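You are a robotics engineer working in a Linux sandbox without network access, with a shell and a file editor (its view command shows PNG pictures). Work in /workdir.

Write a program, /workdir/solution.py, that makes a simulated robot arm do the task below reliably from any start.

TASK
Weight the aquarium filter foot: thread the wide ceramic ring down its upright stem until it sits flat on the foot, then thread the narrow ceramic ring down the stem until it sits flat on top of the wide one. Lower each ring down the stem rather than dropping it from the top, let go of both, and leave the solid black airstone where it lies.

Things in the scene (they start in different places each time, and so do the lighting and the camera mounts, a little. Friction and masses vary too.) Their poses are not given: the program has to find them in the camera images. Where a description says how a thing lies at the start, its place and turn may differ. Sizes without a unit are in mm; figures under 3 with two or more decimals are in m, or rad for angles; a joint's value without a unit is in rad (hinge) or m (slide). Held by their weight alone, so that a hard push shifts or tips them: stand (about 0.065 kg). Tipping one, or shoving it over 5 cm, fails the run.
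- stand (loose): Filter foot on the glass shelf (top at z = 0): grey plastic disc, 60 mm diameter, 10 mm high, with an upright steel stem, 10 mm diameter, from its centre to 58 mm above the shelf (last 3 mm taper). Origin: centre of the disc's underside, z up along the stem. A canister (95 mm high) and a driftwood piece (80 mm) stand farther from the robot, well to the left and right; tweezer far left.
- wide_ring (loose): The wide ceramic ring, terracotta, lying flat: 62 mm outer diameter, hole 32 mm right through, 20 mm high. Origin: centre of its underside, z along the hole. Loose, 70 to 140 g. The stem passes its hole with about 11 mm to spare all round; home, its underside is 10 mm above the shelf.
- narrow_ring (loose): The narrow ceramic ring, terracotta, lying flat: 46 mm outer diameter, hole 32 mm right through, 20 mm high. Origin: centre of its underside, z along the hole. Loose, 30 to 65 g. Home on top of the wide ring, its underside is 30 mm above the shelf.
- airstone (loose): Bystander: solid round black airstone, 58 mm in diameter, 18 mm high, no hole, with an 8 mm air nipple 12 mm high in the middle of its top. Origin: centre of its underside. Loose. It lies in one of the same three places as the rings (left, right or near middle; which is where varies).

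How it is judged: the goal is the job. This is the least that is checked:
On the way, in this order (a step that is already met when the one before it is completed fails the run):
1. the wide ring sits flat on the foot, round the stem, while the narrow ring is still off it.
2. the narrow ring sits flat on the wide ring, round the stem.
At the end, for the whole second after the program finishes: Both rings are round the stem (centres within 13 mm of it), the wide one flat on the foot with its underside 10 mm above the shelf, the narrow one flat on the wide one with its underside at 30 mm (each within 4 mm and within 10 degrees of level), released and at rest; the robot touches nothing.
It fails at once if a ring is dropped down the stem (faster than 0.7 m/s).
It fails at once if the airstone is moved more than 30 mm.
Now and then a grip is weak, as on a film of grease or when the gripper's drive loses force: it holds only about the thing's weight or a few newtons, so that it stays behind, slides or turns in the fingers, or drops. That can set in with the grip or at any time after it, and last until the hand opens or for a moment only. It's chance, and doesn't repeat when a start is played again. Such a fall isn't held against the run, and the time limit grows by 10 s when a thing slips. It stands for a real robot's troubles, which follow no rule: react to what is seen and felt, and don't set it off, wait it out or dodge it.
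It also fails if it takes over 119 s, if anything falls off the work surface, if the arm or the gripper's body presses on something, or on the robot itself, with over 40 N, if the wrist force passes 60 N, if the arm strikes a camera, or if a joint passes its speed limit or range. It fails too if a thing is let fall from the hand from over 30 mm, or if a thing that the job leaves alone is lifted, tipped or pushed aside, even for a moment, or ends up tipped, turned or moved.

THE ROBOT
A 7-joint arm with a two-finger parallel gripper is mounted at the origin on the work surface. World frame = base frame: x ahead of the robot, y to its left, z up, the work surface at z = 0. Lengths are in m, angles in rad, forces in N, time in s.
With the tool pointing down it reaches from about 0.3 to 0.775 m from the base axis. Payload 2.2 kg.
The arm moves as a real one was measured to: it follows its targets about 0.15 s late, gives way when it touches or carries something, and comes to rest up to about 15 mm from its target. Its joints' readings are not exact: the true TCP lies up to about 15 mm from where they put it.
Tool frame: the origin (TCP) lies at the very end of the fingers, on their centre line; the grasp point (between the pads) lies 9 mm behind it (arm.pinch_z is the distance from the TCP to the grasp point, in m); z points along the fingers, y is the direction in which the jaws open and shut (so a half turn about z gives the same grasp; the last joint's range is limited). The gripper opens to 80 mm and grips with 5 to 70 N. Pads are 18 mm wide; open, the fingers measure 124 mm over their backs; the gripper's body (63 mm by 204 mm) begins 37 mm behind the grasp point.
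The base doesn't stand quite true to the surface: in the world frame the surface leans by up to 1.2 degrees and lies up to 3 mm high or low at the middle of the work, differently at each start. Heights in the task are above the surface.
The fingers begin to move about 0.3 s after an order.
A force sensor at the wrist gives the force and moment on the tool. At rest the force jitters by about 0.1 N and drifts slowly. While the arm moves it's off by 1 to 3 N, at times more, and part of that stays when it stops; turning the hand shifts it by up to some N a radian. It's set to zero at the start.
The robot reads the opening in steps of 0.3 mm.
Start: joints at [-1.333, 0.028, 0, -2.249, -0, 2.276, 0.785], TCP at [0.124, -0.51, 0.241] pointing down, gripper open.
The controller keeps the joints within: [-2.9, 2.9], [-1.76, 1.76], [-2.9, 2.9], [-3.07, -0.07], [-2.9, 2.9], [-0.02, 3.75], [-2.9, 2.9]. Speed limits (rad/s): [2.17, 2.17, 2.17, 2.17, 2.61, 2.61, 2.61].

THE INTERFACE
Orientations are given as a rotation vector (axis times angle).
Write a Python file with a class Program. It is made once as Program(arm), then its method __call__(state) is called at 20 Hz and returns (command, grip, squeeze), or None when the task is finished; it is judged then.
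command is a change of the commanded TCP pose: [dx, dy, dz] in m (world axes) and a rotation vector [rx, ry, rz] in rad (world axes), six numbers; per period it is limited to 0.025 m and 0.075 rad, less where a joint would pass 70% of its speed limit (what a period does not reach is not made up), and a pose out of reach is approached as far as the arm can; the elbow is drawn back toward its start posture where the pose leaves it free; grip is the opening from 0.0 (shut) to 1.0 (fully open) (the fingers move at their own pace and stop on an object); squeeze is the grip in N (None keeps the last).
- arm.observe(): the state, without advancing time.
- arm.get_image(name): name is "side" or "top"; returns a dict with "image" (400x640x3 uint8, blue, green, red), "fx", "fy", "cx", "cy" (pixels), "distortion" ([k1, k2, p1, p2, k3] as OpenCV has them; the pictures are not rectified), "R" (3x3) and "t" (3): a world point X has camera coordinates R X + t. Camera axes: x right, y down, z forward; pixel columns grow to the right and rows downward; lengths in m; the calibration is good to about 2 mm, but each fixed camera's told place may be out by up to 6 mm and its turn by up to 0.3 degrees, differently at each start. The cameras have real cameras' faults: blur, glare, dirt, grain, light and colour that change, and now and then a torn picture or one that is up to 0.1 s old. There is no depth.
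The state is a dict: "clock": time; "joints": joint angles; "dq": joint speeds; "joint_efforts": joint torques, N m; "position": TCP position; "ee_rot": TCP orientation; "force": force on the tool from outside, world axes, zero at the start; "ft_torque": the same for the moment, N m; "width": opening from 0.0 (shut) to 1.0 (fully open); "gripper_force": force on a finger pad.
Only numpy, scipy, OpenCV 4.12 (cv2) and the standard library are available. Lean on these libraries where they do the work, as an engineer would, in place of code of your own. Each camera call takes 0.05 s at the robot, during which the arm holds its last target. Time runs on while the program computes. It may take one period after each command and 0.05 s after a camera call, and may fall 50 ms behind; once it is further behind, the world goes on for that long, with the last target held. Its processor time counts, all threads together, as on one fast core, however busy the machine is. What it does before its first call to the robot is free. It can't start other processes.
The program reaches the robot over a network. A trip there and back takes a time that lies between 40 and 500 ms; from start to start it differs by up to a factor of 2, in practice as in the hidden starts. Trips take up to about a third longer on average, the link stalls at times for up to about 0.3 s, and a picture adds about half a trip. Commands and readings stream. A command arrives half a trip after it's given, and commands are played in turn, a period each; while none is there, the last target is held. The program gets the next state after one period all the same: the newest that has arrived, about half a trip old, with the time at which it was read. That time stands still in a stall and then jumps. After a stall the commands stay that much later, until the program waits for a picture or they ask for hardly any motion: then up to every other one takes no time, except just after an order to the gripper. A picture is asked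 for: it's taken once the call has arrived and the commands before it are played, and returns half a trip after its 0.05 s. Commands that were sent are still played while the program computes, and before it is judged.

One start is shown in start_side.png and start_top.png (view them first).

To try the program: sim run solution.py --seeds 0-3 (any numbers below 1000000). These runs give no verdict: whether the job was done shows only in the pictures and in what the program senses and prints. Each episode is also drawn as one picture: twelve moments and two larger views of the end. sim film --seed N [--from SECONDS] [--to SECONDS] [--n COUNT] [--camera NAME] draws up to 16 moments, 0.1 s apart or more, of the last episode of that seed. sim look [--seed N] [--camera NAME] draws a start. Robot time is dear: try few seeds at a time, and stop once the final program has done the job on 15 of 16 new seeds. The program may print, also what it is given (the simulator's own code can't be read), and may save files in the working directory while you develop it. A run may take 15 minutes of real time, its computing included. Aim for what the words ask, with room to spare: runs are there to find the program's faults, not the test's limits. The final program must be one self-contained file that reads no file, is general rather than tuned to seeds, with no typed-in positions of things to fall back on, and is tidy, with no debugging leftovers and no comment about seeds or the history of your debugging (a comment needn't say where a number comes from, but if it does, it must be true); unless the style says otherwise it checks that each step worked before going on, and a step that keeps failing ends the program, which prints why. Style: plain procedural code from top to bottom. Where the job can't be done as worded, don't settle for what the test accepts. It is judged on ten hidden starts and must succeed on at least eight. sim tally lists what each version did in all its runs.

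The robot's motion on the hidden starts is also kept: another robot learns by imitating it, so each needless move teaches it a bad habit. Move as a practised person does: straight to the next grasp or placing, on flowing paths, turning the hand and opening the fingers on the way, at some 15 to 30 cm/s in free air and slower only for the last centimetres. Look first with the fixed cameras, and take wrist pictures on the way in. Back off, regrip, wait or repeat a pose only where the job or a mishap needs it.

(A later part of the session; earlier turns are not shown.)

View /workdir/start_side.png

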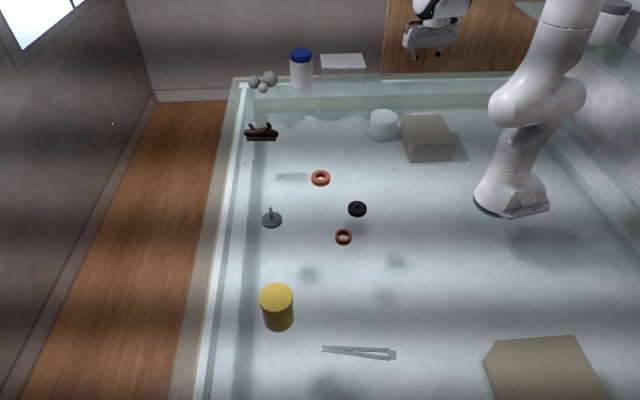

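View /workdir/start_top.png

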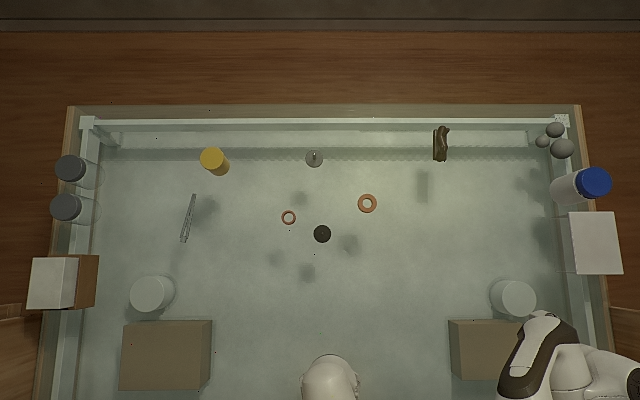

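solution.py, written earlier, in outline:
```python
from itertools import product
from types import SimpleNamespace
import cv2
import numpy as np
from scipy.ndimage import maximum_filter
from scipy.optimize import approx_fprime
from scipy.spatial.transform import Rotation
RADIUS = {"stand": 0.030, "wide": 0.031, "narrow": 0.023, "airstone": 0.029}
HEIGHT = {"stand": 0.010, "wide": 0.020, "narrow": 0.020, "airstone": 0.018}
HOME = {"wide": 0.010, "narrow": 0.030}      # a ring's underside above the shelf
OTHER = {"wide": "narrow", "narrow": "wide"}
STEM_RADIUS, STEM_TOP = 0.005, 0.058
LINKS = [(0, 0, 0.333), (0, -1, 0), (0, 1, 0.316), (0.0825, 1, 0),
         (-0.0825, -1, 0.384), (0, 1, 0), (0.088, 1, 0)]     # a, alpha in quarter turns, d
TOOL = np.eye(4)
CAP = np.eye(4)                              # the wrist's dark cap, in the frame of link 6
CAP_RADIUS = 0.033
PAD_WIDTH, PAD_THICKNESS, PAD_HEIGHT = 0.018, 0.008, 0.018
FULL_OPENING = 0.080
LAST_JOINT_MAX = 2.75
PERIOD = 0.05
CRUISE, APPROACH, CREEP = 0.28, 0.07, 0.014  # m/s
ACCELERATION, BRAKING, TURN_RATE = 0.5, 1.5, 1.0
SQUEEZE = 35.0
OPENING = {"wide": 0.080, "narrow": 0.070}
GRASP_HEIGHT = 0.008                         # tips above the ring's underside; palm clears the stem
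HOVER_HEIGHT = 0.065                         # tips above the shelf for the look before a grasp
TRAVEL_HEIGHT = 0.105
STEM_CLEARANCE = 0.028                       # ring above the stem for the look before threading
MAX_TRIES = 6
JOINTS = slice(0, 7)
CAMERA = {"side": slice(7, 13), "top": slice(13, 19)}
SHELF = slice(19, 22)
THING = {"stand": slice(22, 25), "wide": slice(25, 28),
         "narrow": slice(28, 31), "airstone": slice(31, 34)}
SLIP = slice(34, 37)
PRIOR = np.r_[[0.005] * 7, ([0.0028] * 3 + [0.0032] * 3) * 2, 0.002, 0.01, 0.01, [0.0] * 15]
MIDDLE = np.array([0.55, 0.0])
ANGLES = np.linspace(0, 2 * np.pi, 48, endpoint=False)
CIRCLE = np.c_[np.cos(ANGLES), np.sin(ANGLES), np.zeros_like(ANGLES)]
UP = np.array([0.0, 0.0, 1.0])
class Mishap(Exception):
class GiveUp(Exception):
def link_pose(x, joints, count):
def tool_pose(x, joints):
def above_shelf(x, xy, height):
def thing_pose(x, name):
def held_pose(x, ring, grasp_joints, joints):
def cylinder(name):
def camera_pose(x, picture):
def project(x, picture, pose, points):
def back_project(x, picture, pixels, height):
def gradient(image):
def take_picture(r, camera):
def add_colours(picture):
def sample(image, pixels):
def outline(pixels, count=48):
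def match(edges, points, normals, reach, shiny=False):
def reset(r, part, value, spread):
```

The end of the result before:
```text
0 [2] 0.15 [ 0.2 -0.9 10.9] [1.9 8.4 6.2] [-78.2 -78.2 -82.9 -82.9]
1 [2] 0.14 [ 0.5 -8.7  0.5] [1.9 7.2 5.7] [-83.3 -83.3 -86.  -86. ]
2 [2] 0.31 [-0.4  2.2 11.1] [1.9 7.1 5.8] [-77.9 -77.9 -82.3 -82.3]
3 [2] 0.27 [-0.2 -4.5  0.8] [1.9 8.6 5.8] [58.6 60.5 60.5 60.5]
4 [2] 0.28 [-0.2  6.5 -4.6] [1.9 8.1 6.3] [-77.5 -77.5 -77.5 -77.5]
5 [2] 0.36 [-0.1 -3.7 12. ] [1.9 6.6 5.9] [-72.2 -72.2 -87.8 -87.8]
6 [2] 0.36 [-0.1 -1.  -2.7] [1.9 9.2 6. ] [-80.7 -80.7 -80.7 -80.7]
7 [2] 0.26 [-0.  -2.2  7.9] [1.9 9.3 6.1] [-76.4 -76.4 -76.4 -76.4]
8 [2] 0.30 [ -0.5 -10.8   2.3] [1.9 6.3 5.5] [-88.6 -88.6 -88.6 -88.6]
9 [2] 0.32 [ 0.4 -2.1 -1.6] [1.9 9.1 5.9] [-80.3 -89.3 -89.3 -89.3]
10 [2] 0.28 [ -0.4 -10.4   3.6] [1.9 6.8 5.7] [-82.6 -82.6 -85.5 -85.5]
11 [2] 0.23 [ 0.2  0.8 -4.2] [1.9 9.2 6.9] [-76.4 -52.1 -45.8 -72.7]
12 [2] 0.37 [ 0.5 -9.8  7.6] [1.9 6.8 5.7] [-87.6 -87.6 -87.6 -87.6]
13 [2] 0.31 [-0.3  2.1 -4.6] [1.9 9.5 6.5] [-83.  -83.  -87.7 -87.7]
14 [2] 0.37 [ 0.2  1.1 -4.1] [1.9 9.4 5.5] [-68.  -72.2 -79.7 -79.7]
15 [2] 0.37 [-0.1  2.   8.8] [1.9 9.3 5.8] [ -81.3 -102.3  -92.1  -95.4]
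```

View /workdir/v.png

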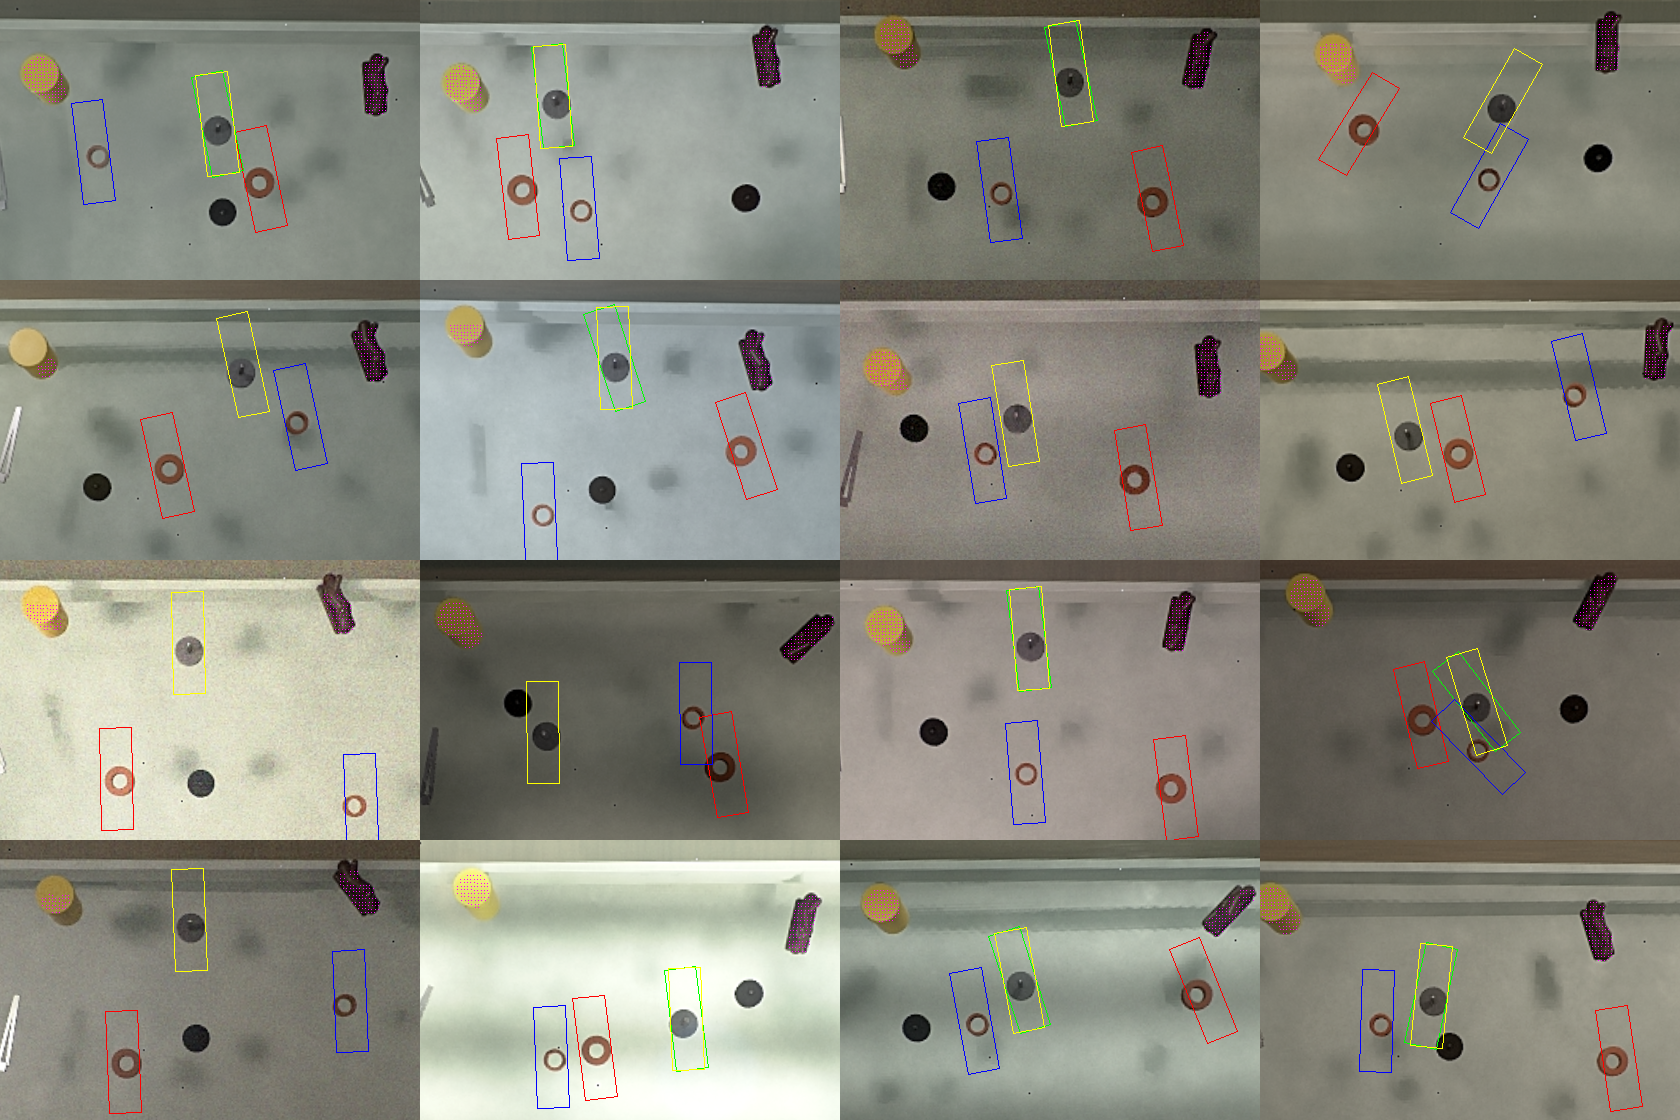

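```bash
cd /workdir; cat > hooks.py <<'E'
import sys,pickle,time,numpy as np
sys.path.insert(0,'/workdir')
import solution as S
np.set_printoptions(precision=1,suppress=True,linewidth=200)
L={'pics':[],'meas':[],'log':[],'touch':[]}
_tp,_match,_measure=S.take_picture,S.match,S.measure
last={}
def tp(r,c):
    p=_tp(r,c); p.idx=len(L['pics']); L['pics'].append({k:v for k,v in vars(p).items() if 'edges' not in k}|{'st':r.state}); return p
def match(e,pts,n,reach,shiny=False):
    o=_match(e,pts,n,reach,shiny); last.update(pts=pts+o[0],sh=o[0],sc=o[1],reach=reach); return o
def measure(r,p,e,pose_of,shape,*a,**k):
    last.clear(); f=sys._getframe(1); nm=f.f_code.co_name[4:]+':'+str(f.f_locals.get('name',f.f_locals.get('side','')))
    uv=S.project(r.x,p,pose_of(r.x),shape.mean(0,keepdims=True))[0]
    ok=_measure(r,p,e,pose_of,shape,*a,**k)
    L['meas'].append(dict(last,pic=p.idx,nm=nm,ok=ok,uv=uv,mid=shape.mean(0)))
    if p.idx>1 or not ok: print('  %.1f'%r.state['clock'],p.camera,nm,'ok' if ok else 'NO',last.get('sh'),'%.2f'%last.get('sc',0))
    return ok
S.take_picture,S.match,S.measure=tp,match,measure
_grasp,_lower=S.grasp,S.lower
def grasp(r,ring):
    print(' hover err',(S.fingertips(r)-S.above_shelf(r.x,r.x[S.THING[ring]],S.HOVER_HEIGHT))*1e3,'kin',(S.fingertips(r)-r.state['position'])*1e3,'dq',r.x[:7]*1e3)
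    yield from _grasp(r,ring)
    print(' %.1f grasped'%r.state['clock'],ring,'tips-ring',(S.fingertips(r)-S.above_shelf(r.x,r.x[S.THING[ring]],0))*1e3,'w %.1f'%(r.state['width']*80),'F',r.state['force'],'yaw %.0f'%np.degrees(r.yaw))
def lower(r,ring,xy,h):
    print(' over stem',(S.ring_underside(r,ring)-S.above_shelf(r.x,xy,.058))*1e3,'slip',r.x[S.SLIP]*1e3)
    g=yield from _lower(r,ring,xy,h)
    print(' %.1f seated'%r.state['clock'],(S.ring_underside(r,ring)-S.above_shelf(r.x,xy,h))*1e3,'F',r.state['force'])
    return g
S.grasp,S.lower=grasp,lower
class Program(S.Program):
    def __call__(s,st):
        o=super().__call__(st); r=s.robot
        L['log'].append((st,r.aim.copy(),r.yaw,r.opening,r.offset.copy(),r.x.copy()))
        if o is None: pickle.dump(L,open('/workdir/data/r_%d.pkl'%time.time_ns(),'wb'))
        return o
E
cat > cal.py <<'E'
import sys; sys.path.insert(0,'/workdir')
from hooks import *
import hooks
g0=S.grasp
def grasp(r,ring):
    place=r.x[S.THING[ring]]; rest=S.lift_force(r)
    yield from S.descend(r,S.above_shelf(r.x,place,-.02),lambda:S.lift_force(r)-rest>2.5,creep=.028)
    L['touch'].append((len(L['pics']),r.state))
    print(' TOUCH',(S.fingertips(r)-S.above_shelf(r.x,place,0))*1e3,r.state['force'])
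    yield from S.glide(r,[S.above_shelf(r.x,place,.04)],speed=.1)
    yield from g0(r,ring)
S.grasp=grasp
E
sim run cal.py --seeds 0-1
```

```text
seed 0: ran (32.34 s, 0.12 s of it while the program computed)
  peaks (forces smoothed over 0.04 s; joint_speed as a share of its limit): {'wrist_N': 21.95, 'joint_speed': 0.3}
  printed:
      5.0 top cap: ok [-0.1  0.5] 0.90
      5.6 side cap: ok [-1.1  2.3] 0.80
      5.6 side pads:-1 ok [-0.3  0.5] 0.81
      5.6 side pads:1 ok [-0.   0.2] 0.82
      5.6 side thing:wide ok [ 0.1 -0. ] 0.89
     TOUCH [-2.5  0.1  2.2] [-7.3  1.3 10.2]
     hover err [ -2.4   0.4 -62.6] kin [-3.8  1.  -4.3] dq [-0.1  6.8 -0.1 -3.   0.9 -0.3  0. ]
     10.1 grasped wide tips-ring [-0.9 -0.   9.7] w 61.4 F [-0.1  0.1  0.5] yaw -78
      12.6 side cap: ok [-0.   0.9] 0.82
      12.6 side thing:stand ok [-0.   0.1] 0.80
      12.6 side held_ring: ok [-0.2  0. ] 0.79
     over stem [ 2.9 -1.7 25.2] slip [ 0. -0.  0.]
     14.9 seated [-6.  -0.6  0.8] F [-0.9  0.1  2.1]
      18.5 side cap: ok [0.2 0.4] 0.79
      18.5 side pads:-1 ok [1.  0.4] 0.83
      18.5 side pads:1 ok [0.8 0.2] 0.83
      18.5 side thing:narrow ok [ 0.1 -0.1] 0.90
      18.5 side thing:wide ok [-0.2  1.2] 0.86
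     TOUCH [-2.2 -2.1  2.7] [-3.1 -1.1  4.7]
     hover err [ -2.1  -2.2 -62.4] kin [-5.1  0.8 -6.3] dq [ 1.1  9.   2.7 -2.4  2.8 -1.4  0.1]
     23.0 grasped narrow tips-ring [-0.3 -2.3  9.1] w 45.5 F [ 0.1  0.3 -0. ] yaw -78
      26.0 side cap: ok [0.1 0.5] 0.83
      26.0 side thing:stand ok [-0.2 -0.4] 0.85
      26.0 side held_ring: ok [-1.4  0. ] 0.75
     over stem [ 3.9 -0.2 26.9] slip [ 0.3 -0.3 -0. ]
     28.2 seated [-4.   1.  -0.3] F [-1.1  0.1  2.8]
      30.8 side thing:narrow ok [0.7 1.6] 0.87
    both rings are on the stem
seed 1: ran (33.94 s, 0.13 s of it while the program computed)
  peaks (forces smoothed over 0.04 s; joint_speed as a share of its limit): {'wrist_N': 20.54, 'joint_speed': 0.56}
  printed:
      6.0 top cap: ok [-1.1  1.7] 0.89
      6.7 side cap: ok [-0.7  3.2] 0.74
      6.7 side pads:-1 ok [ 0.5 -0.2] 0.66
      6.7 side pads:1 ok [0.7 0.3] 0.84
      6.7 side thing:wide ok [-0.2 -0. ] 0.87
     TOUCH [-2.7 -0.6 -1. ] [-5.1 -2.2  9.9]
     hover err [ -2.6  -0.5 -65.9] kin [-7.   0.4 -5.9] dq [ 2.6  7.7  2.3 -5.6  1.1 -3.1  0.6]
     11.5 grasped wide tips-ring [-1.2 -0.1  9.9] w 62.0 F [-0.5 -0.3 -0.1] yaw -83
      14.1 side cap: ok [0.7 0.9] 0.83
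      14.1 side thing:stand ok [-0.   0.3] 0.78
      14.1 side held_ring: ok [0.5 0.1] 0.72
     over stem [ 3.   0.7 24.5] slip [-0.   0.1  0.3]
     16.4 seated [-7.3 -1.3 -0.8] F [-0.8 -0.2  1.4]
      20.1 side cap: ok [ 0.1 -0.1] 0.81
      20.1 side pads:-1 ok [-0.6 -0.5] 0.82
      20.1 side pads:1 ok [0.2 0.1] 0.83
      20.1 side thing:narrow ok [-0. -0.] 0.90
      20.1 side thing:wide ok [1.4 0.9] 0.88
     TOUCH [-1.7 -0.3 -0.6] [-5.7 -1.1  8.4]
     hover err [ -1.6  -0.3 -65.6] kin [-6.5 -0.3 -5.7] dq [ 2.3  9.6  0.2 -5.   1.1 -1.9  1.1]
     25.1 grasped narrow tips-ring [-0.3 -0.2  9.2] w 44.2 F [ 0.1 -0.1 -0.1] yaw -84
      27.9 side cap: ok [0.4 0.5] 0.83
      27.9 side thing:stand ok [ 0.3 -0.6] 0.85
      27.9 side held_ring: ok [0.8 0.3] 0.58
     over stem [ 5.3 -1.7 22.3] slip [-0.1  0.2  1.1]
     30.0 seated [-7.4 -0.8 -2.1] F [-0.9  0.3  2.7]
      32.4 side thing:narrow ok [1.7 1.6] 0.89
    both rings are on the stem
seed 0 drawn, picture: /workdir/pics/film_19_0.png
seed 1 drawn, picture: /workdir/pics/film_19_1.png
2 run
```

View /workdir/pics/film_19_1.png

```bash
cd /workdir; cat > lg.py <<'E'
import pickle,glob,sys,numpy as np,solution as S
from scipy.spatial.transform import Rotation as Ro
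np.set_printoptions(precision=1,suppress=True,linewidth=200)
L=pickle.load(open(sorted(glob.glob('data/r_*'))[int(sys.argv[1])],'rb')); a,b=float(sys.argv[2]),float(sys.argv[3])
for i,(st,aim,yaw,op,off,x) in enumerate(L['log']):
    if a<st['clock']<b and i%int(sys.argv[4])==0:
        e=(Ro.from_rotvec(st['ee_rot'])*(Ro.from_euler('z',yaw)*Ro.from_euler('x',np.pi)).inv()).as_rotvec()
        print('%.2f'%st['clock'],'aim',aim*1e3,'pos',st['position']*1e3,np.degrees(e),'F',st['force'],'%.0f %.1f %.0f'%(op*1e3,st['width']*80,st['gripper_force']))
E
python3 lg.py -1 6 19 2
```

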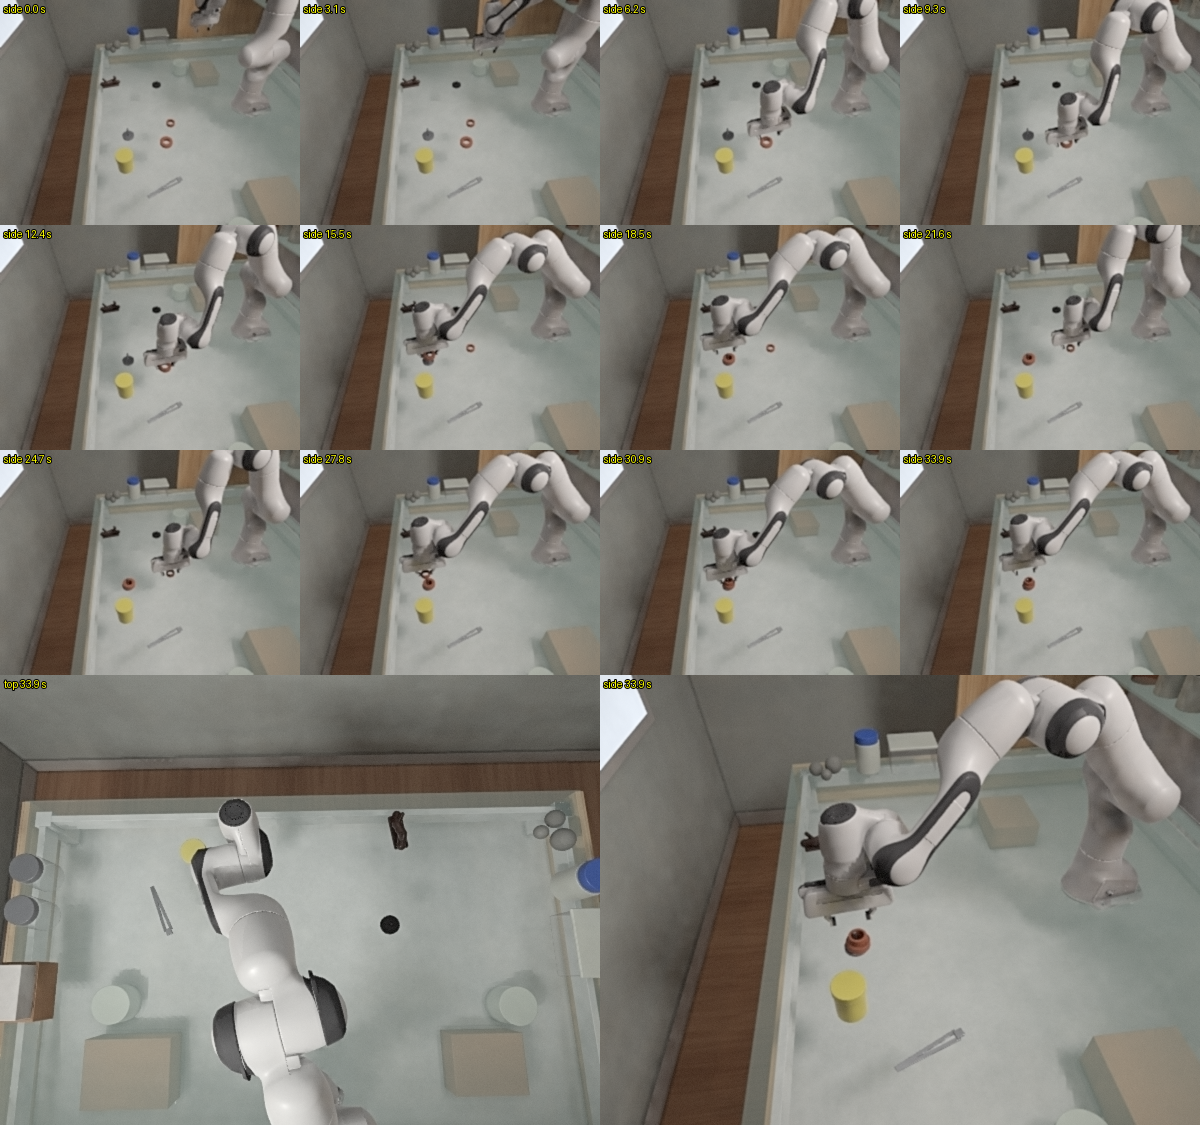

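```text
6.73 aim [488.8 223.6  65. ] pos [483.  220.9  64.4] [-0.7  1.   0.9] F [-0.2  0.1 -0. ] 80 80.1 0
6.84 aim [494.4 223.3  61.3] pos [483.  220.9  64.4] [-0.7  1.   0.9] F [-0.2  0.1 -0. ] 80 80.1 0
6.94 aim [497.5 223.1  55.2] pos [483.  220.9  64.4] [-0.7  1.   0.9] F [-0.1  0.1 -0. ] 80 80.1 0
7.03 aim [497.5 223.1  48.2] pos [483.  220.9  64.4] [-0.7  1.   0.9] F [-0.1  0.1 -0. ] 80 80.1 0
7.15 aim [497.5 223.1  41.2] pos [483.  220.9  64.4] [-0.7  1.   0.9] F [-0.1  0.1  0.1] 80 80.1 0
7.22 aim [497.5 223.1  34.2] pos [483.  220.9  64.4] [-0.7  1.   0.9] F [-0.2  0.1 -0.1] 80 80.1 0
7.33 aim [497.5 223.1  27.2] pos [483.4 220.7  64.4] [-0.7  1.   0.8] F [-0.5 -0.   0. ] 80 80.1 0
7.44 aim [497.5 223.1  20.2] pos [485.9 219.6  64.8] [-0.8  0.8  0.5] F [-0.5  0.3  0.6] 80 80.1 0
7.55 aim [497.5 223.1  16.7] pos [489.8 218.3  63.1] [-0.9  0.7  0.2] F [ 0.  -0.4  0.8] 80 80.1 0
7.65 aim [497.5 223.1  15.2] pos [491.3 217.9  57.1] [-1.   0.8 -0. ] F [ 0.1 -0.5  0.6] 80 80.1 0
7.74 aim [497.5 223.1  13.8] pos [490.9 218.3  49. ] [-0.9  0.9 -0.1] F [-0.2 -0.5  1. ] 80 80.1 0
7.84 aim [497.5 223.1  12.4] pos [490.5 218.9  40.3] [-0.9  1.  -0.1] F [-0.5  0.7  0.2] 80 80.1 0
7.95 aim [497.5 223.1  10.9] pos [490.6 219.2  32.2] [-0.8  1.  -0.2] F [0.5 0.2 0.3] 80 80.1 0
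8.04 aim [497.5 223.1   9.5] pos [490.8 219.3  26.1] [-0.8  1.  -0.3] F [-0.4  0.2 -0.3] 80 80.1 0
8.10 aim [497.5 223.1   8.1] pos [490.9 219.3  22.5] [-0.8  1.  -0.4] F [-0.4  0.2  0.1] 80 80.1 0
8.23 aim [497.5 223.1   6.6] pos [491.4 219.7  16.6] [-0.8  1.  -0.4] F [-0.2  0.4 -0.7] 80 80.1 0
8.34 aim [497.5 223.1   5.2] pos [492. 220.  15.] [-0.8  1.  -0.5] F [ 0.1 -0.2 -0.1] 80 80.1 0
8.44 aim [497.5 223.1   3.8] pos [492.3 220.1  14.5] [-0.8  1.  -0.5] F [-0.1  0.1  0. ] 80 80.1 0
8.54 aim [497.5 223.1   2.3] pos [492.2 220.1  13.8] [-0.8  1.  -0.5] F [-0.1  0.2  0. ] 80 80.1 0
8.63 aim [497.5 223.1   0.9] pos [492.  220.   12.6] [-0.8  1.  -0.5] F [-0.2  0.2  0.1] 80 80.1 0
8.72 aim [497.5 223.1  -0.5] pos [491.9 220.   11.4] [-0.8  1.  -0.5] F [-0.1  0.  -0.1] 80 80.1 0
8.82 aim [497.5 223.1  -2. ] pos [491.8 220.    9.8] [-0.8  1.  -0.5] F [-0.  -0.1  0.1] 80 80.1 0
8.93 aim [497.5 223.1  -3.4] pos [491.9 220.    8.1] [-0.8  1.1 -0.5] F [-0.3  0.1 -0.1] 80 80.1 0
9.01 aim [497.5 223.1  -4.8] pos [491.9 220.    6.9] [-0.8  1.1 -0.5] F [-0.2  0.  -0.2] 80 80.1 0
9.14 aim [497.5 223.1  -4.8] pos [491.9 220.2   6.7] [-0.8  1.  -0.6] F [-5.1 -2.2  9.9] 80 79.8 5
9.24 aim [497.5 223.1   0.4] pos [491.9 220.2   6.7] [-0.8  1.  -0.6] F [-5.8 -2.5 11.3] 80 79.8 6
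9.34 aim [497.5 223.1   9.9] pos [491.9 220.2   6.6] [-0.8  1.  -0.6] F [-6.7 -2.9 12.9] 80 79.8 6
9.43 aim [497.5 223.1  19.9] pos [491.9 220.3   6.6] [-0.8  1.  -0.7] F [-7.2 -3.1 14.4] 80 79.8 7
9.54 aim [497.5 223.1  29.9] pos [491.9 220.3   6.6] [-0.8  1.  -0.7] F [-8.  -3.4 16.1] 80 79.8 8
9.63 aim [497.5 223.1  39.9] pos [491.9 220.3   6.6] [-0.9  1.  -0.7] F [-8.7 -3.6 17.6] 80 79.8 9
9.75 aim [497.5 223.1  47.4] pos [491.9 220.4   6.6] [-0.9  1.  -0.7] F [-8.8 -3.7 17.5] 80 79.8 9
9.82 aim [497.5 223.1  49.5] pos [491.9 220.4   6.7] [-0.9  1.  -0.7] F [-7.6 -3.3 13.2] 80 79.8 6
9.93 aim [497.5 223.1  46.7] pos [492.1 220.5   7. ] [-0.8  1.1 -0.7] F [-3.6 -1.6  3. ] 80 79.8 2
10.05 aim [497.5 223.1  40. ] pos [495.1 221.8   9.6] [-0.5  0.8 -0.6] F [ 0.6  0.2 -0.2] 80 80.1 0
10.14 aim [497.5 223.1  33. ] pos [498.8 223.3  15.7] [-0.1  0.2 -0.5] F [ 0.5 -0.5 -0.1] 80 80.1 0
10.24 aim [497.5 223.1  26. ] pos [503.4 225.2  25.7] [ 0.2 -0.5 -0.5] F [ 0.1 -0.   0.4] 80 80.1 0
10.34 aim [497.5 223.1  19.5] pos [505.5 226.1  36.1] [ 0.3 -0.8 -0.5] F [ 0.9 -0.4  0.5] 80 80.1 0
10.45 aim [497.5 223.1  17.5] pos [505.  226.1  44.4] [ 0.2 -0.8 -0.5] F [0.2 0.2 1.4] 80 80.1 0
10.53 aim [497.5 223.1  17.5] pos [503.5 225.8  46.4] [ 0.2 -0.7 -0.5] F [ 0.1 -0.1  0.9] 0 80.1 0
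10.59 aim [497.5 223.1  17.5] pos [501.7 225.   45.4] [ 0.1 -0.5 -0.5] F [0.6 0.2 0.1] 0 80.1 0
10.72 aim [497.5 223.1  17.5] pos [497.4 222.7  40.4] [-0.2  0.  -0.5] F [-0.4 -0.3  0.6] 0 80.1 0
10.79 aim [497.5 223.1  17.5] pos [495.3 221.6  35.9] [-0.5  0.4 -0.5] F [-0.1  0.8  0.4] 0 80.1 0
10.94 aim [497.5 223.1  17.5] pos [491.3 219.9  25.5] [-0.8  1.1 -0.5] F [-0.   0.5  0.5] 0 80.1 0
11.04 aim [497.5 223.1  17.5] pos [490.7 219.7  19.7] [-0.7  1.1 -0.5] F [-0.6 -0.3 -0.1] 0 80.1 0
11.14 aim [497.5 223.1  17.5] pos [491.4 220.   17.1] [-0.7  1.1 -0.5] F [ 0.   0.1 -0.6] 0 80.1 0
11.25 aim [497.5 223.1  17.5] pos [492.7 220.5  17.4] [-0.7  1.  -0.5] F [0.2 0.1 0.1] 0 80.1 0
11.32 aim [497.5 223.1  17.5] pos [493.2 220.8  17.7] [-0.6  1.  -0.5] F [0.1 0.1 0.1] 0 76.6 0
11.41 aim [497.5 223.1  17.5] pos [493.2 220.9  17.7] [-0.6  1.  -0.5] F [ 0.  -0.1 -0.2] 0 69.3 0
11.53 aim [497.5 223.1  20.2] pos [493.3 220.9  17.7] [-0.6  1.  -0.5] F [-0.1 -0.2  0.6] 0 61.4 35
11.61 aim [497.5 223.1  28. ] pos [493.3 220.9  17.7] [-0.6  1.  -0.5] F [-0.4 -0.2  1.3] 0 61.4 35
11.74 aim [497.5 223.1  40.7] pos [493.3 220.9  17.7] [-0.6  1.  -0.5] F [-0.8 -0.5  2.6] 0 61.4 35
11.83 aim [497.5 223.1  58.5] pos [493.3 220.9  17.7] [-0.6  1.  -0.5] F [-0.8 -0.5  2.4] 0 61.4 35
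11.95 aim [500.1 222.1  80.8] pos [493.3 220.9  17.7] [-0.6  1.  -0.5] F [-0.9 -0.5  2.4] 0 61.4 35
12.04 aim [510.4 218.1 100.4] pos [493.4 221.   17.7] [-0.6  1.  -0.5] F [-0.7 -0.6  2.5] 0 61.4 35
12.14 aim [528.6 211.1 114.5] pos [493.5 221.1  17.8] [-0.6  1.  -0.5] F [-0.2 -0.1 -0.9] 0 61.4 35
12.22 aim [553.3 201.6 122.6] pos [494.1 221.4  18.2] [-0.6  0.9 -0.5] F [-0.1 -0.1 -1.3] 0 61.4 35
12.33 aim [579.3 191.5 125.5] pos [497.2 222.8  22.8] [-0.3  0.4 -0.5] F [ 0.3 -0.5 -2.3] 0 61.4 35
12.45 aim [605.4 181.5 125.5] pos [503.2 225.1  36.7] [ 0.1 -0.6 -0.5] F [ 0.3  0.2 -1.9] 0 61.4 35
12.55 aim [630.2 171.9 124.6] pos [507.5 225.9  56.3] [ 0.2 -0.9 -0.5] F [ 0.5  0.6 -0.9] 0 61.4 35
12.65 aim [650.3 164.1 123. ] pos [512.2 224.1  81.1] [ 0.1 -1.2 -0.5] F [-0.6  0.7 -0.2] 0 61.4 35
12.69 aim [665.6 158.2 120.4] pos [515.3 222.   91.6] [-0.  -1.3 -0.5] F [-1.7  0.8  0.3] 0 61.4 35
12.83 aim [675.6 154.3 116.4] pos [534.9 209.  120.5] [-0.3 -1.7 -0.6] F [-1.1  0.8  0.7] 0 61.4 35
12.94 aim [678.  153.4 109.7] pos [558.  194.2 132.4] [-0.4 -1.9 -0.7] F [0.3 0.6 0.9] 0 61.4 35
13.04 aim [678.  153.4 104.3] pos [581.9 181.1 135.4] [-0.5 -2.  -0.7] F [-0.9 -0.2  0.8] 0 61.4 35
13.13 aim [678.  153.4 103.6] pos [604.8 171.3 133.2] [-0.5 -1.9 -0.7] F [0.3 1.  0.3] 0 61.4 35
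13.22 aim [678.  153.4 103.6] pos [624.9 164.2 129.4] [-0.6 -1.9 -0.7] F [ 1.6 -0.6 -0.1] 0 61.4 35
13.35 aim [678.  153.4 103.6] pos [651.5 155.6 123. ] [-0.6 -1.7 -0.7] F [ 1.3 -0.5 -1.5] 0 61.4 35
13.41 aim [677.7 153.3 103. ] pos [660.4 153.  120.3] [-0.7 -1.6 -0.7] F [ 0.7 -0.6 -1.5] 0 61.4 35
14.22 aim [675.7 152.9  98.2] pos [677.9 150.6 100.8] [-0.8 -0.9 -0.6] F [-0.   0.1 -1. ] 0 61.4 35
14.34 aim [675.  152.7  91.2] pos [677.9 150.6 100.8] [-0.8 -0.9 -0.6] F [-0.2  0.1 -1. ] 0 61.4 35
14.42 aim [675.  152.7  84.2] pos [677.9 150.6 100.8] [-0.8 -0.9 -0.6] F [-0.2  0.1 -1.2] 0 61.4 35
14.54 aim [675.  152.7  77.2] pos [677.9 150.6 100.8] [-0.8 -0.9 -0.6] F [-0.1  0.1 -1. ] 0 61.4 35
14.63 aim [675.  152.7  70.2] pos [677.9 150.6 100.8] [-0.8 -0.9 -0.6] F [-0.  -0.  -1.1] 0 61.4 35
14.74 aim [675.  152.7  63.2] pos [677.8 150.6 100.8] [-0.8 -0.9 -0.6] F [-0.1 -0.  -0.7] 0 61.4 35
14.85 aim [675.  152.7  56.2] pos [677.2 150.4  98.7] [-0.8 -0.8 -0.6] F [0.  0.2 0.1] 0 61.4 35
14.95 aim [675.  152.7  49.2] pos [675.3 150.   93.1] [-0.9 -0.3 -0.6] F [-0.3 -0.4 -0.9] 0 61.4 35
15.02 aim [675.  152.7  42.2] pos [673.5 149.6  87.8] [-1.   0.1 -0.6] F [-0.1 -0.5 -0.8] 0 61.4 35
15.15 aim [675.  152.7  36. ] pos [669.9 148.8  77.2] [-1.2  0.9 -0.6] F [-0.3 -0.4 -1.3] 0 61.4 35
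15.25 aim [675.  152.7  33.9] pos [668.7 148.5  70.4] [-1.2  1.1 -0.6] F [-0.1  0.1 -1.2] 0 61.4 35
15.33 aim [675.  152.7  32.4] pos [668.2 148.5  65.1] [-1.2  1.2 -0.6] F [ 0.1 -0.2 -1.2] 0 61.4 35
15.44 aim [675.  152.7  31. ] pos [667.8 148.4  58.5] [-1.2  1.2 -0.5] F [ 0.  -0.2 -0.7] 0 61.4 35
15.53 aim [675.  152.7  29.6] pos [667.5 148.4  53.4] [-1.2  1.1 -0.5] F [-0.2  0.3 -0.8] 0 61.4 35
15.62 aim [675.  152.7  28.1] pos [667.2 148.3  47.9] [-1.2  1.1 -0.5] F [-0.4  0.  -1. ] 0 61.4 35
15.74 aim [675.  152.7  26.7] pos [666.9 148.3  39.8] [-1.2  1.2 -0.5] F [-0.1  0.6 -1.6] 0 61.4 35
15.84 aim [675.  152.7  25.3] pos [667.1 148.4  34. ] [-1.2  1.1 -0.5] F [-0.2 -0.2 -1.7] 0 61.4 35
15.94 aim [675.  152.7  23.8] pos [667.9 148.6  31.3] [-1.2  1.1 -0.5] F [ 0.2 -0.1 -1.4] 0 61.4 35
16.05 aim [675.  152.7  22.4] pos [668.6 148.8  31. ] [-1.2  1.  -0.5] F [-0.1 -0.  -1. ] 0 61.4 35
16.12 aim [675.  152.7  21. ] pos [668.7 148.8  30.8] [-1.2  1.  -0.5] F [-0.1 -0.1 -0.9] 0 61.4 35
16.25 aim [675.  152.7  19.5] pos [668.4 148.7  29.6] [-1.2  1.1 -0.5] F [-0.1  0.1 -1. ] 0 61.4 35
16.33 aim [675.  152.7  18.1] pos [668.2 148.7  28.3] [-1.2  1.1 -0.5] F [ 0.   0.  -0.8] 0 61.4 35
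16.40 aim [675.  152.7  16.7] pos [668.1 148.7  27.2] [-1.2  1.1 -0.5] F [-3.8 -0.9  8.8] 0 61.4 35
16.55 aim [675.  152.7  19.4] pos [668.5 148.8  27.2] [-1.2  1.1 -0.5] F [-0.9 -0.1  2. ] 80 61.4 35
16.63 aim [675.  152.7  26.1] pos [668.6 148.8  27.1] [-1.2  1.1 -0.5] F [-1.1 -0.2  3.1] 80 61.4 35
16.75 aim [675.  152.7  30.1] pos [668.6 148.8  27. ] [-1.2  1.  -0.5] F [-1.6 -0.3  4.9] 80 61.4 35
16.83 aim [675.  152.7  30.3] pos [668.6 148.8  27. ] [-1.2  1.  -0.5] F [-1.8 -0.4  5.7] 80 61.4 35
16.94 aim [675.  152.7  30.3] pos [668.6 148.8  26.9] [-1.2  1.  -0.5] F [-2.1 -0.5  7.3] 80 61.4 35
17.04 aim [675.  152.7  30.3] pos [668.6 148.8  26.9] [-1.2  1.  -0.5] F [-2.5 -0.7  8.5] 80 61.4 35
17.12 aim [675.  152.7  30.3] pos [668.7 148.8  27. ] [-1.2  1.  -0.5] F [-2.1 -0.4  7. ] 80 61.4 35
17.23 aim [675.  152.7  30.3] pos [669.  148.9  27.2] [-1.1  1.  -0.5] F [-0.7 -0.2  1.2] 80 61.4 35
17.33 aim [675.  152.7  30.3] pos [669.4 149.   27.5] [-1.1  0.9 -0.5] F [-0.5 -0.3 -0.6] 80 64.9 0
17.44 aim [675.  152.7  33. ] pos [670.9 149.3  28.9] [-1.1  0.8 -0.5] F [0.1 0.  0.2] 70 74.4 0
17.54 aim [675.  152.7  40.8] pos [671.5 149.4  29.4] [-1.1  0.7 -0.5] F [0.1 0.1 0.1] 70 79.2 0
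17.64 aim [675.  152.7  53.5] pos [671.5 149.5  29.4] [-1.1  0.7 -0.5] F [ 0.   0.  -0.1] 70 79.8 0
17.74 aim [674.6 152.6  71.3] pos [671.5 149.5  29.4] [-1.1  0.7 -0.5] F [-0.   0.2 -0.1] 70 80.1 0
17.83 aim [667.7 151.   89.2] pos [671.5 149.5  29.4] [-1.1  0.7 -0.5] F [-0.1  0.1 -0. ] 70 80.1 0
17.94 aim [651.5 147.1 103. ] pos [671.5 149.5  29.4] [-1.1  0.7 -0.5] F [-0.   0.1  0. ] 70 80.1 0
18.05 aim [627.2 141.4 112.2] pos [671.8 149.5  29.7] [-1.1  0.6 -0.4] F [-0.2  0.2 -0.3] 70 80.1 0
18.13 aim [600.4 135.1 116.8] pos [673.5 149.9  31.5] [-1.   0.4 -0.3] F [-0.2  0.3 -0.7] 70 80.1 0
18.20 aim [573.2 128.6 118.5] pos [675.6 150.4  35.1] [-0.9  0.1 -0.2] F [ 0.2  0.1 -0.8] 70 77.9 0
18.34 aim [545.9 122.2 118.5] pos [682.  151.8  52.8] [-0.7 -1.1 -0. ] F [ 0.8  0.4 -0.8] 70 70.6 0
18.39 aim [518.7 115.8 117.5] pos [683.6 152.1  62.1] [-0.6 -1.3  0.1] F [ 1.4  0.  -0.8] 70 70.3 0
18.53 aim [492.9 109.7 115.2] pos [679.3 151.   89. ] [-0.7 -1.2  0.1] F [0.9 0.2 2. ] 70 70.0 0
18.64 aim [472.  104.7 111.2] pos [661.2 146.9 101.7] [-0.8 -0.5  0.2] F [ 1.5 -0.   1.3] 70 70.0 0
18.74 aim [456.9 101.2 105.2] pos [633.7 140.7 107.5] [-1.2  1.1  0.2] F [-0.2 -0.4  1.1] 70 70.0 0
18.84 aim [450.   99.5  96.4] pos [604.1 134.1 110.4] [-1.3  2.   0.3] F [0.1 0.9 0.8] 70 70.0 0
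18.94 aim [449.9  99.5  85.9] pos [574.  127.5 110.9] [-1.4  2.3  0.3] F [ 0.1 -0.2  0.3] 70 70.0 0
```

```bash
cd /workdir; cat > idf.py <<'E'
import pickle,glob,sys,numpy as np,solution as S
from scipy.spatial.transform import Rotation as Ro
np.set_printoptions(precision=2,suppress=True,linewidth=200)
Z=np.zeros(37)
def jac(q,flange=False):
    F=[S.link_pose(Z,q,i+1) for i in range(7)]; p=(F[-1]@S.TOOL)[:3,3]
    if flange: p=F[-1][:3,3]+.107*F[-1][:3,2]
    return np.array([np.r_[np.cross(f[:3,2],p-f[:3,3]),f[:3,2]] for f in F]).T
Kx=np.diag([750,750,750,15,15,15]);Kq=np.diag([40,30,50,25,35,25,10])
log,_=pickle.load(open(sorted(glob.glob('data/e1_*'))[-1],'rb'))
R0=Ro.from_rotvec(log[0][0]['ee_rot']);y0=log[0][2]
for i in list(range(76,440,8))+list(range(440,500,4)):
    st=log[i][0]; _,p,yaw,*_=log[i-9]
    e=np.r_[p-st['position'],(Ro.from_euler('z',yaw-y0)*R0*Ro.from_rotvec(st['ee_rot']).inv()).as_rotvec()]
    J=jac(st['joints']); d=np.linalg.pinv(J)@e; Jf=jac(st['joints'],True)
    tau=(Jf.T@Kx@Jf+Kq)@d+J[:3].T@st['force']
    print(i,log[i][4],'dq',(d*1e3)[[0,1,3,5,6]],'tau',tau[[0,1,3,5,6]],'v',st['dq'][[0,1,3,5,6]],'%.1f'%st['force'][2])
E
python3 idf.py
```

```text
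76 go dq [ 5.84  7.34  6.8  13.12 23.53] tau [ 0.45 -0.05  1.23  0.78  0.51] v [ 0.11  0.    0.01 -0.    0.  ] -0.1
84 h120 dq [-2.55  2.5   2.48 14.94  1.17] tau [ 0.09 -0.64  1.26  0.88  0.2 ] v [-0.  0. -0.  0.  0.] -0.0
92 h120 dq [-1.98  6.72  2.39 19.3   1.93] tau [0.17 0.15 0.78 0.88 0.2 ] v [ 0.05 -0.    0.    0.    0.  ] -0.0
100 h120 dq [ 7.25 71.23  4.54 86.42 22.56] tau [ 0.56 11.54 -5.4   1.15  0.39] v [0.1  0.24 0.   0.22 0.  ] 0.4
108 h120 dq [12.81 16.74 11.99 27.32 19.98] tau [0.68 0.97 1.33 1.16 0.3 ] v [0.08 0.16 0.06 0.11 0.  ] -0.7
116 h120 dq [ 5.33  4.11  1.79 21.36 12.27] tau [ 0.33 -0.6   1.16  1.03  0.25] v [ 0.04  0.   -0.    0.   -0.  ] 0.2
124 small dq [-3.88  3.08  0.73 22.18 -0.78] tau [-0.06 -0.75  1.17  1.08  0.08] v [ 0.  0.  0. -0.  0.] 0.1
132 small dq [-2.94  6.7   7.52 18.97 -0.15] tau [ 0.15 -0.92  2.01  1.18  0.09] v [ 0.01 -0.    0.   -0.    0.  ] 0.1
140 small dq [-5.43  9.97  7.07 16.17 -5.92] tau [-0.11  0.25  1.07  0.79 -0.03] v [ 0.03  0.   -0.    0.    0.  ] -0.0
148 small dq [ -7.25   9.62   6.94  16.47 -11.16] tau [-0.2   0.24  1.    0.77 -0.16] v [ 0.02 -0.   -0.   -0.    0.  ] -0.1
156 small dq [ -8.7    9.28   6.73  16.76 -15.46] tau [-0.14  0.18  1.11  0.83 -0.27] v [ 0.02  0.   -0.    0.   -0.  ] -0.2
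164 small dq [ -8.29   7.64   4.04  18.21 -12.69] tau [-0.36 -0.02  1.    0.86 -0.19] v [ 0.04 -0.   -0.    0.    0.  ] 0.1
172 small dq [ -8.95   7.47   3.98  18.35 -15.82] tau [-0.09  0.    0.97  0.86 -0.27] v [ 0.02 -0.   -0.    0.   -0.  ] 0.0
180 small dq [ -9.32   7.29   3.91  18.49 -16.49] tau [-0.22 -0.11  1.06  0.9  -0.29] v [ 0.01 -0.   -0.    0.   -0.01] 0.1
188 small dq [-10.58  -7.48 -19.72  31.45 -17.23] tau [-0.41 -0.23 -1.23  0.83 -0.29] v [-0.    0.   -0.05 -0.   -0.02] -0.0
196 small dq [ -9.73  -7.56 -15.74  31.44 -16.22] tau [-0.23 -1.07 -0.21  1.11 -0.28] v [ 0.01  0.   -0.    0.   -0.01] 0.1
204 small dq [ -9.67  -7.67 -15.76  31.51 -16.21] tau [-0.23 -1.06 -0.21  1.12 -0.28] v [ 0.01  0.    0.    0.   -0.01] 0.1
212 small dq [-20.62  -5.02 -10.63  29.03 -30.  ] tau [-2.99 -1.23  0.45  1.16 -0.42] v [-0.    0.    0.    0.01 -0.05] 0.1
220 small dq [-12.98  -4.99 -10.29  27.55 -20.52] tau [-0.41 -1.11  0.35  1.11 -0.32] v [ 0. -0.  0.  0. -0.] -0.0
228 aside dq [-12.31  -4.99 -10.28  27.53 -19.69] tau [-0.35 -1.13  0.4   1.13 -0.31] v [-0.  0.  0. -0. -0.] -0.0
236 aside dq [ -9.95  -4.66  -9.29  26.83 -16.85] tau [ 0.19 -1.2   0.52  1.14 -0.29] v [ 0. -0.  0.  0.  0.] 0.0
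244 aside dq [20.56  6.46 16.78  4.79 34.6 ] tau [ 6.22 -1.66  3.35  1.12  0.58] v [ 0.19  0.    0.06 -0.    0.03] -0.4
252 aside dq [ 35.03  27.8   53.73 -41.15  59.45] tau [ 8.9  -0.05  4.87 -0.28  1.03] v [ 0.24  0.08  0.16 -0.01  0.25] -0.1
260 aside dq [ 10.62  14.88  31.81 -35.49  28.17] tau [ 2.37  0.03  2.65 -0.57  0.67] v [ 0.09  0.05  0.11 -0.07  0.09] 0.1
268 aside dq [  3.4   18.84  20.65 -17.28  18.97] tau [ 0.15  2.37  0.13 -0.71  0.56] v [-0.    0.02  0.    0.    0.  ] 0.2
276 aside dq [ 5.09 40.96 24.3  26.12 20.75] tau [ 0.07  5.62 -0.81  0.34  0.58] v [-0.    0.17  0.07  0.    0.  ] 0.0
284 aside dq [ 4.88  6.3   4.48 22.29 20.5 ] tau [ 0.19 -0.5   1.45  1.15  0.57] v [-0.   -0.    0.01  0.    0.  ] -0.1
292 touch dq [ 4.4   6.3   3.76 22.28 19.75] tau [ 0.21 -0.38  1.21  1.07  0.56] v [-0. -0. -0.  0. -0.] 0.1
300 touch dq [ 4.38  6.29  3.75 22.29 19.75] tau [ 0.24 -0.39  1.25  1.09  0.56] v [-0.  0.  0.  0.  0.] 0.0
308 touch dq [ 4.39 13.32  5.68 27.7  19.26] tau [0.23 1.07 0.53 1.01 0.54] v [0.01 0.01 0.   0.   0.  ] -0.0
316 touch dq [ 4.32 15.34  8.81 28.5  18.51] tau [0.38 0.85 1.03 1.17 0.52] v [0.   0.03 0.   0.02 0.  ] 0.2
324 touch dq [ 4.32 15.55  9.06 28.38 17.9 ] tau [0.43 1.   0.87 1.1  0.5 ] v [0.   0.03 0.01 0.02 0.  ] 0.1
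332 touch dq [ 4.47 23.89 11.58 30.11 17.5 ] tau [0.32 0.7  0.83 1.   0.49] v [ 0.    0.   -0.    0.02 -0.  ] 4.5
340 touch dq [ 4.79 33.75 15.21 30.07 17.18] tau [0.41 0.97 0.57 0.79 0.48] v [ 0.    0.01 -0.    0.02 -0.  ] 8.4
348 touch dq [ 4.8  35.3  16.14 26.12 16.7 ] tau [0.29 0.55 0.72 0.67 0.46] v [ 0. -0. -0.  0.  0.] 10.2
356 touch dq [ 4.62 35.3  16.14 26.13 16.26] tau [0.29 0.48 0.7  0.66 0.45] v [ 0.  0. -0. -0.  0.] 10.4
364 up dq [ 4.26 35.29 16.13 26.15 15.43] tau [0.25 0.32 0.73 0.65 0.43] v [ 0.  0.  0. -0.  0.] 10.8
372 up dq [ 4.26 35.29 16.12 26.14 15.43] tau [0.21 0.41 0.66 0.63 0.43] v [ 0. -0. -0.  0.  0.] 10.7
380 up dq [ 3.83 23.33 12.2  17.74 15.02] tau [ 0.24 -0.32  1.02  0.6   0.43] v [ 0.  0.  0. -0.  0.] 7.4
388 up dq [ 3.34 11.36  8.32  9.33 14.55] tau [ 0.2  -1.23  1.24  0.48  0.42] v [0. 0. 0. 0. 0.] 4.9
396 up dq [ 2.87 -0.58  4.36  0.94 14.14] tau [ 0.17 -1.8   1.5   0.43  0.42] v [ 0.  0.  0. -0. -0.] 1.4
404 up dq [  2.54 -12.48  -1.89  -7.46  13.77] tau [ 0.19 -2.84  1.49  0.24  0.41] v [-0.    0.    0.01 -0.   -0.  ] -0.0
412 up dq [  2.25 -18.58  -6.7  -15.95  13.49] tau [ 0.16 -3.19  1.25 -0.02  0.4 ] v [ 0.   -0.02 -0.    0.   -0.  ] -0.3
420 up dq [  1.91 -26.45  -9.97 -24.48  13.19] tau [ 0.13 -4.14  1.24 -0.29  0.4 ] v [-0.   -0.02  0.   -0.    0.  ] -0.4
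428 up dq [  1.85 -21.39 -10.56 -25.49  13.09] tau [ 0.17 -2.8   0.22 -0.64  0.4 ] v [ 0.   -0.02  0.   -0.02 -0.  ] 0.3
436 far dq [  1.77 -19.79 -10.51 -23.44  12.96] tau [ 0.22 -2.33 -0.05 -0.66  0.4 ] v [ 0.  0.  0. -0.  0.] 0.1
440 far dq [  1.76 -19.78 -10.52 -23.43  12.9 ] tau [ 0.19 -2.27 -0.07 -0.66  0.4 ] v [ 0.  0.  0.  0. -0.] -0.1
444 far dq [  1.71 -21.2  -10.36 -25.02  12.83] tau [ 0.17 -2.72  0.25 -0.61  0.39] v [ 0. -0. -0. -0. -0.] 0.0
448 far dq [  0.95 -46.66  -7.36 -53.66  12.02] tau [ 0.18 -9.19  4.34 -0.26  0.39] v [ 0.   -0.01 -0.   -0.   -0.  ] -0.1
452 far dq [  -0.51  -85.89    1.47 -104.83   10.37] tau [ -0.01 -19.3   10.68  -0.04   0.37] v [ 0.   -0.17  0.01 -0.16 -0.  ] -0.4
456 far dq [  -1.48  -84.35   10.49 -116.16    8.79] tau [  0.54 -20.24  12.1   -0.12   0.35] v [ 0.   -0.31  0.09 -0.39 -0.  ] -0.4
460 far dq [ -1.41 -39.45  11.31 -72.06   8.31] tau [ 0.16 -9.77  6.04 -0.64  0.35] v [ 0.   -0.26  0.07 -0.33 -0.  ] -0.2
464 far dq [ -1.24  -4.28   9.39 -31.93   8.52] tau [ 0.21 -1.64  1.37 -0.7   0.35] v [ 0.   -0.07  0.01 -0.09  0.  ] 0.5
468 far dq [ -0.69  33.09  56.51 -39.2    8.78] tau [ 0.03  0.68  4.39 -0.28  0.35] v [ 0.    0.    0.01 -0.    0.  ] -0.0
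472 far dq [  0.52 108.67 158.42 -66.34   9.31] tau [ 0.14  4.05 11.93  0.55  0.36] v [-0.    0.02  0.05 -0.01 -0.  ] 0.1
476 far dq [  1.32 105.77 150.48 -69.96  10.16] tau [ 0.48  6.06  9.01 -0.21  0.35] v [ 0.    0.44  0.6  -0.16 -0.  ] 0.1
480 far dq [  1.42  68.79 110.67 -64.38  10.48] tau [ 0.33  2.76  6.89 -0.47  0.34] v [ 0.    0.33  0.43 -0.12  0.  ] 0.1
484 far dq [  0.72  19.77  40.97 -41.12  10.7 ] tau [ 0.3   0.04  2.8  -0.64  0.34] v [ 0.    0.15  0.23 -0.1  -0.  ] 0.1
488 far dq [  0.36   7.28  21.66 -31.2   10.73] tau [ 0.27 -0.55  1.57 -0.66  0.35] v [ 0.    0.    0.01 -0.02 -0.  ] 0.1
492 far dq [  0.26   7.29  20.96 -29.82  10.71] tau [ 0.28 -0.47  1.47 -0.64  0.35] v [ 0. -0. -0. -0.  0.] 0.1
496 grip dq [  0.26   7.29  20.95 -29.72  10.72] tau [ 0.22 -0.41  1.41 -0.66  0.35] v [ 0.  0. -0. -0. -0.] 0.1
```

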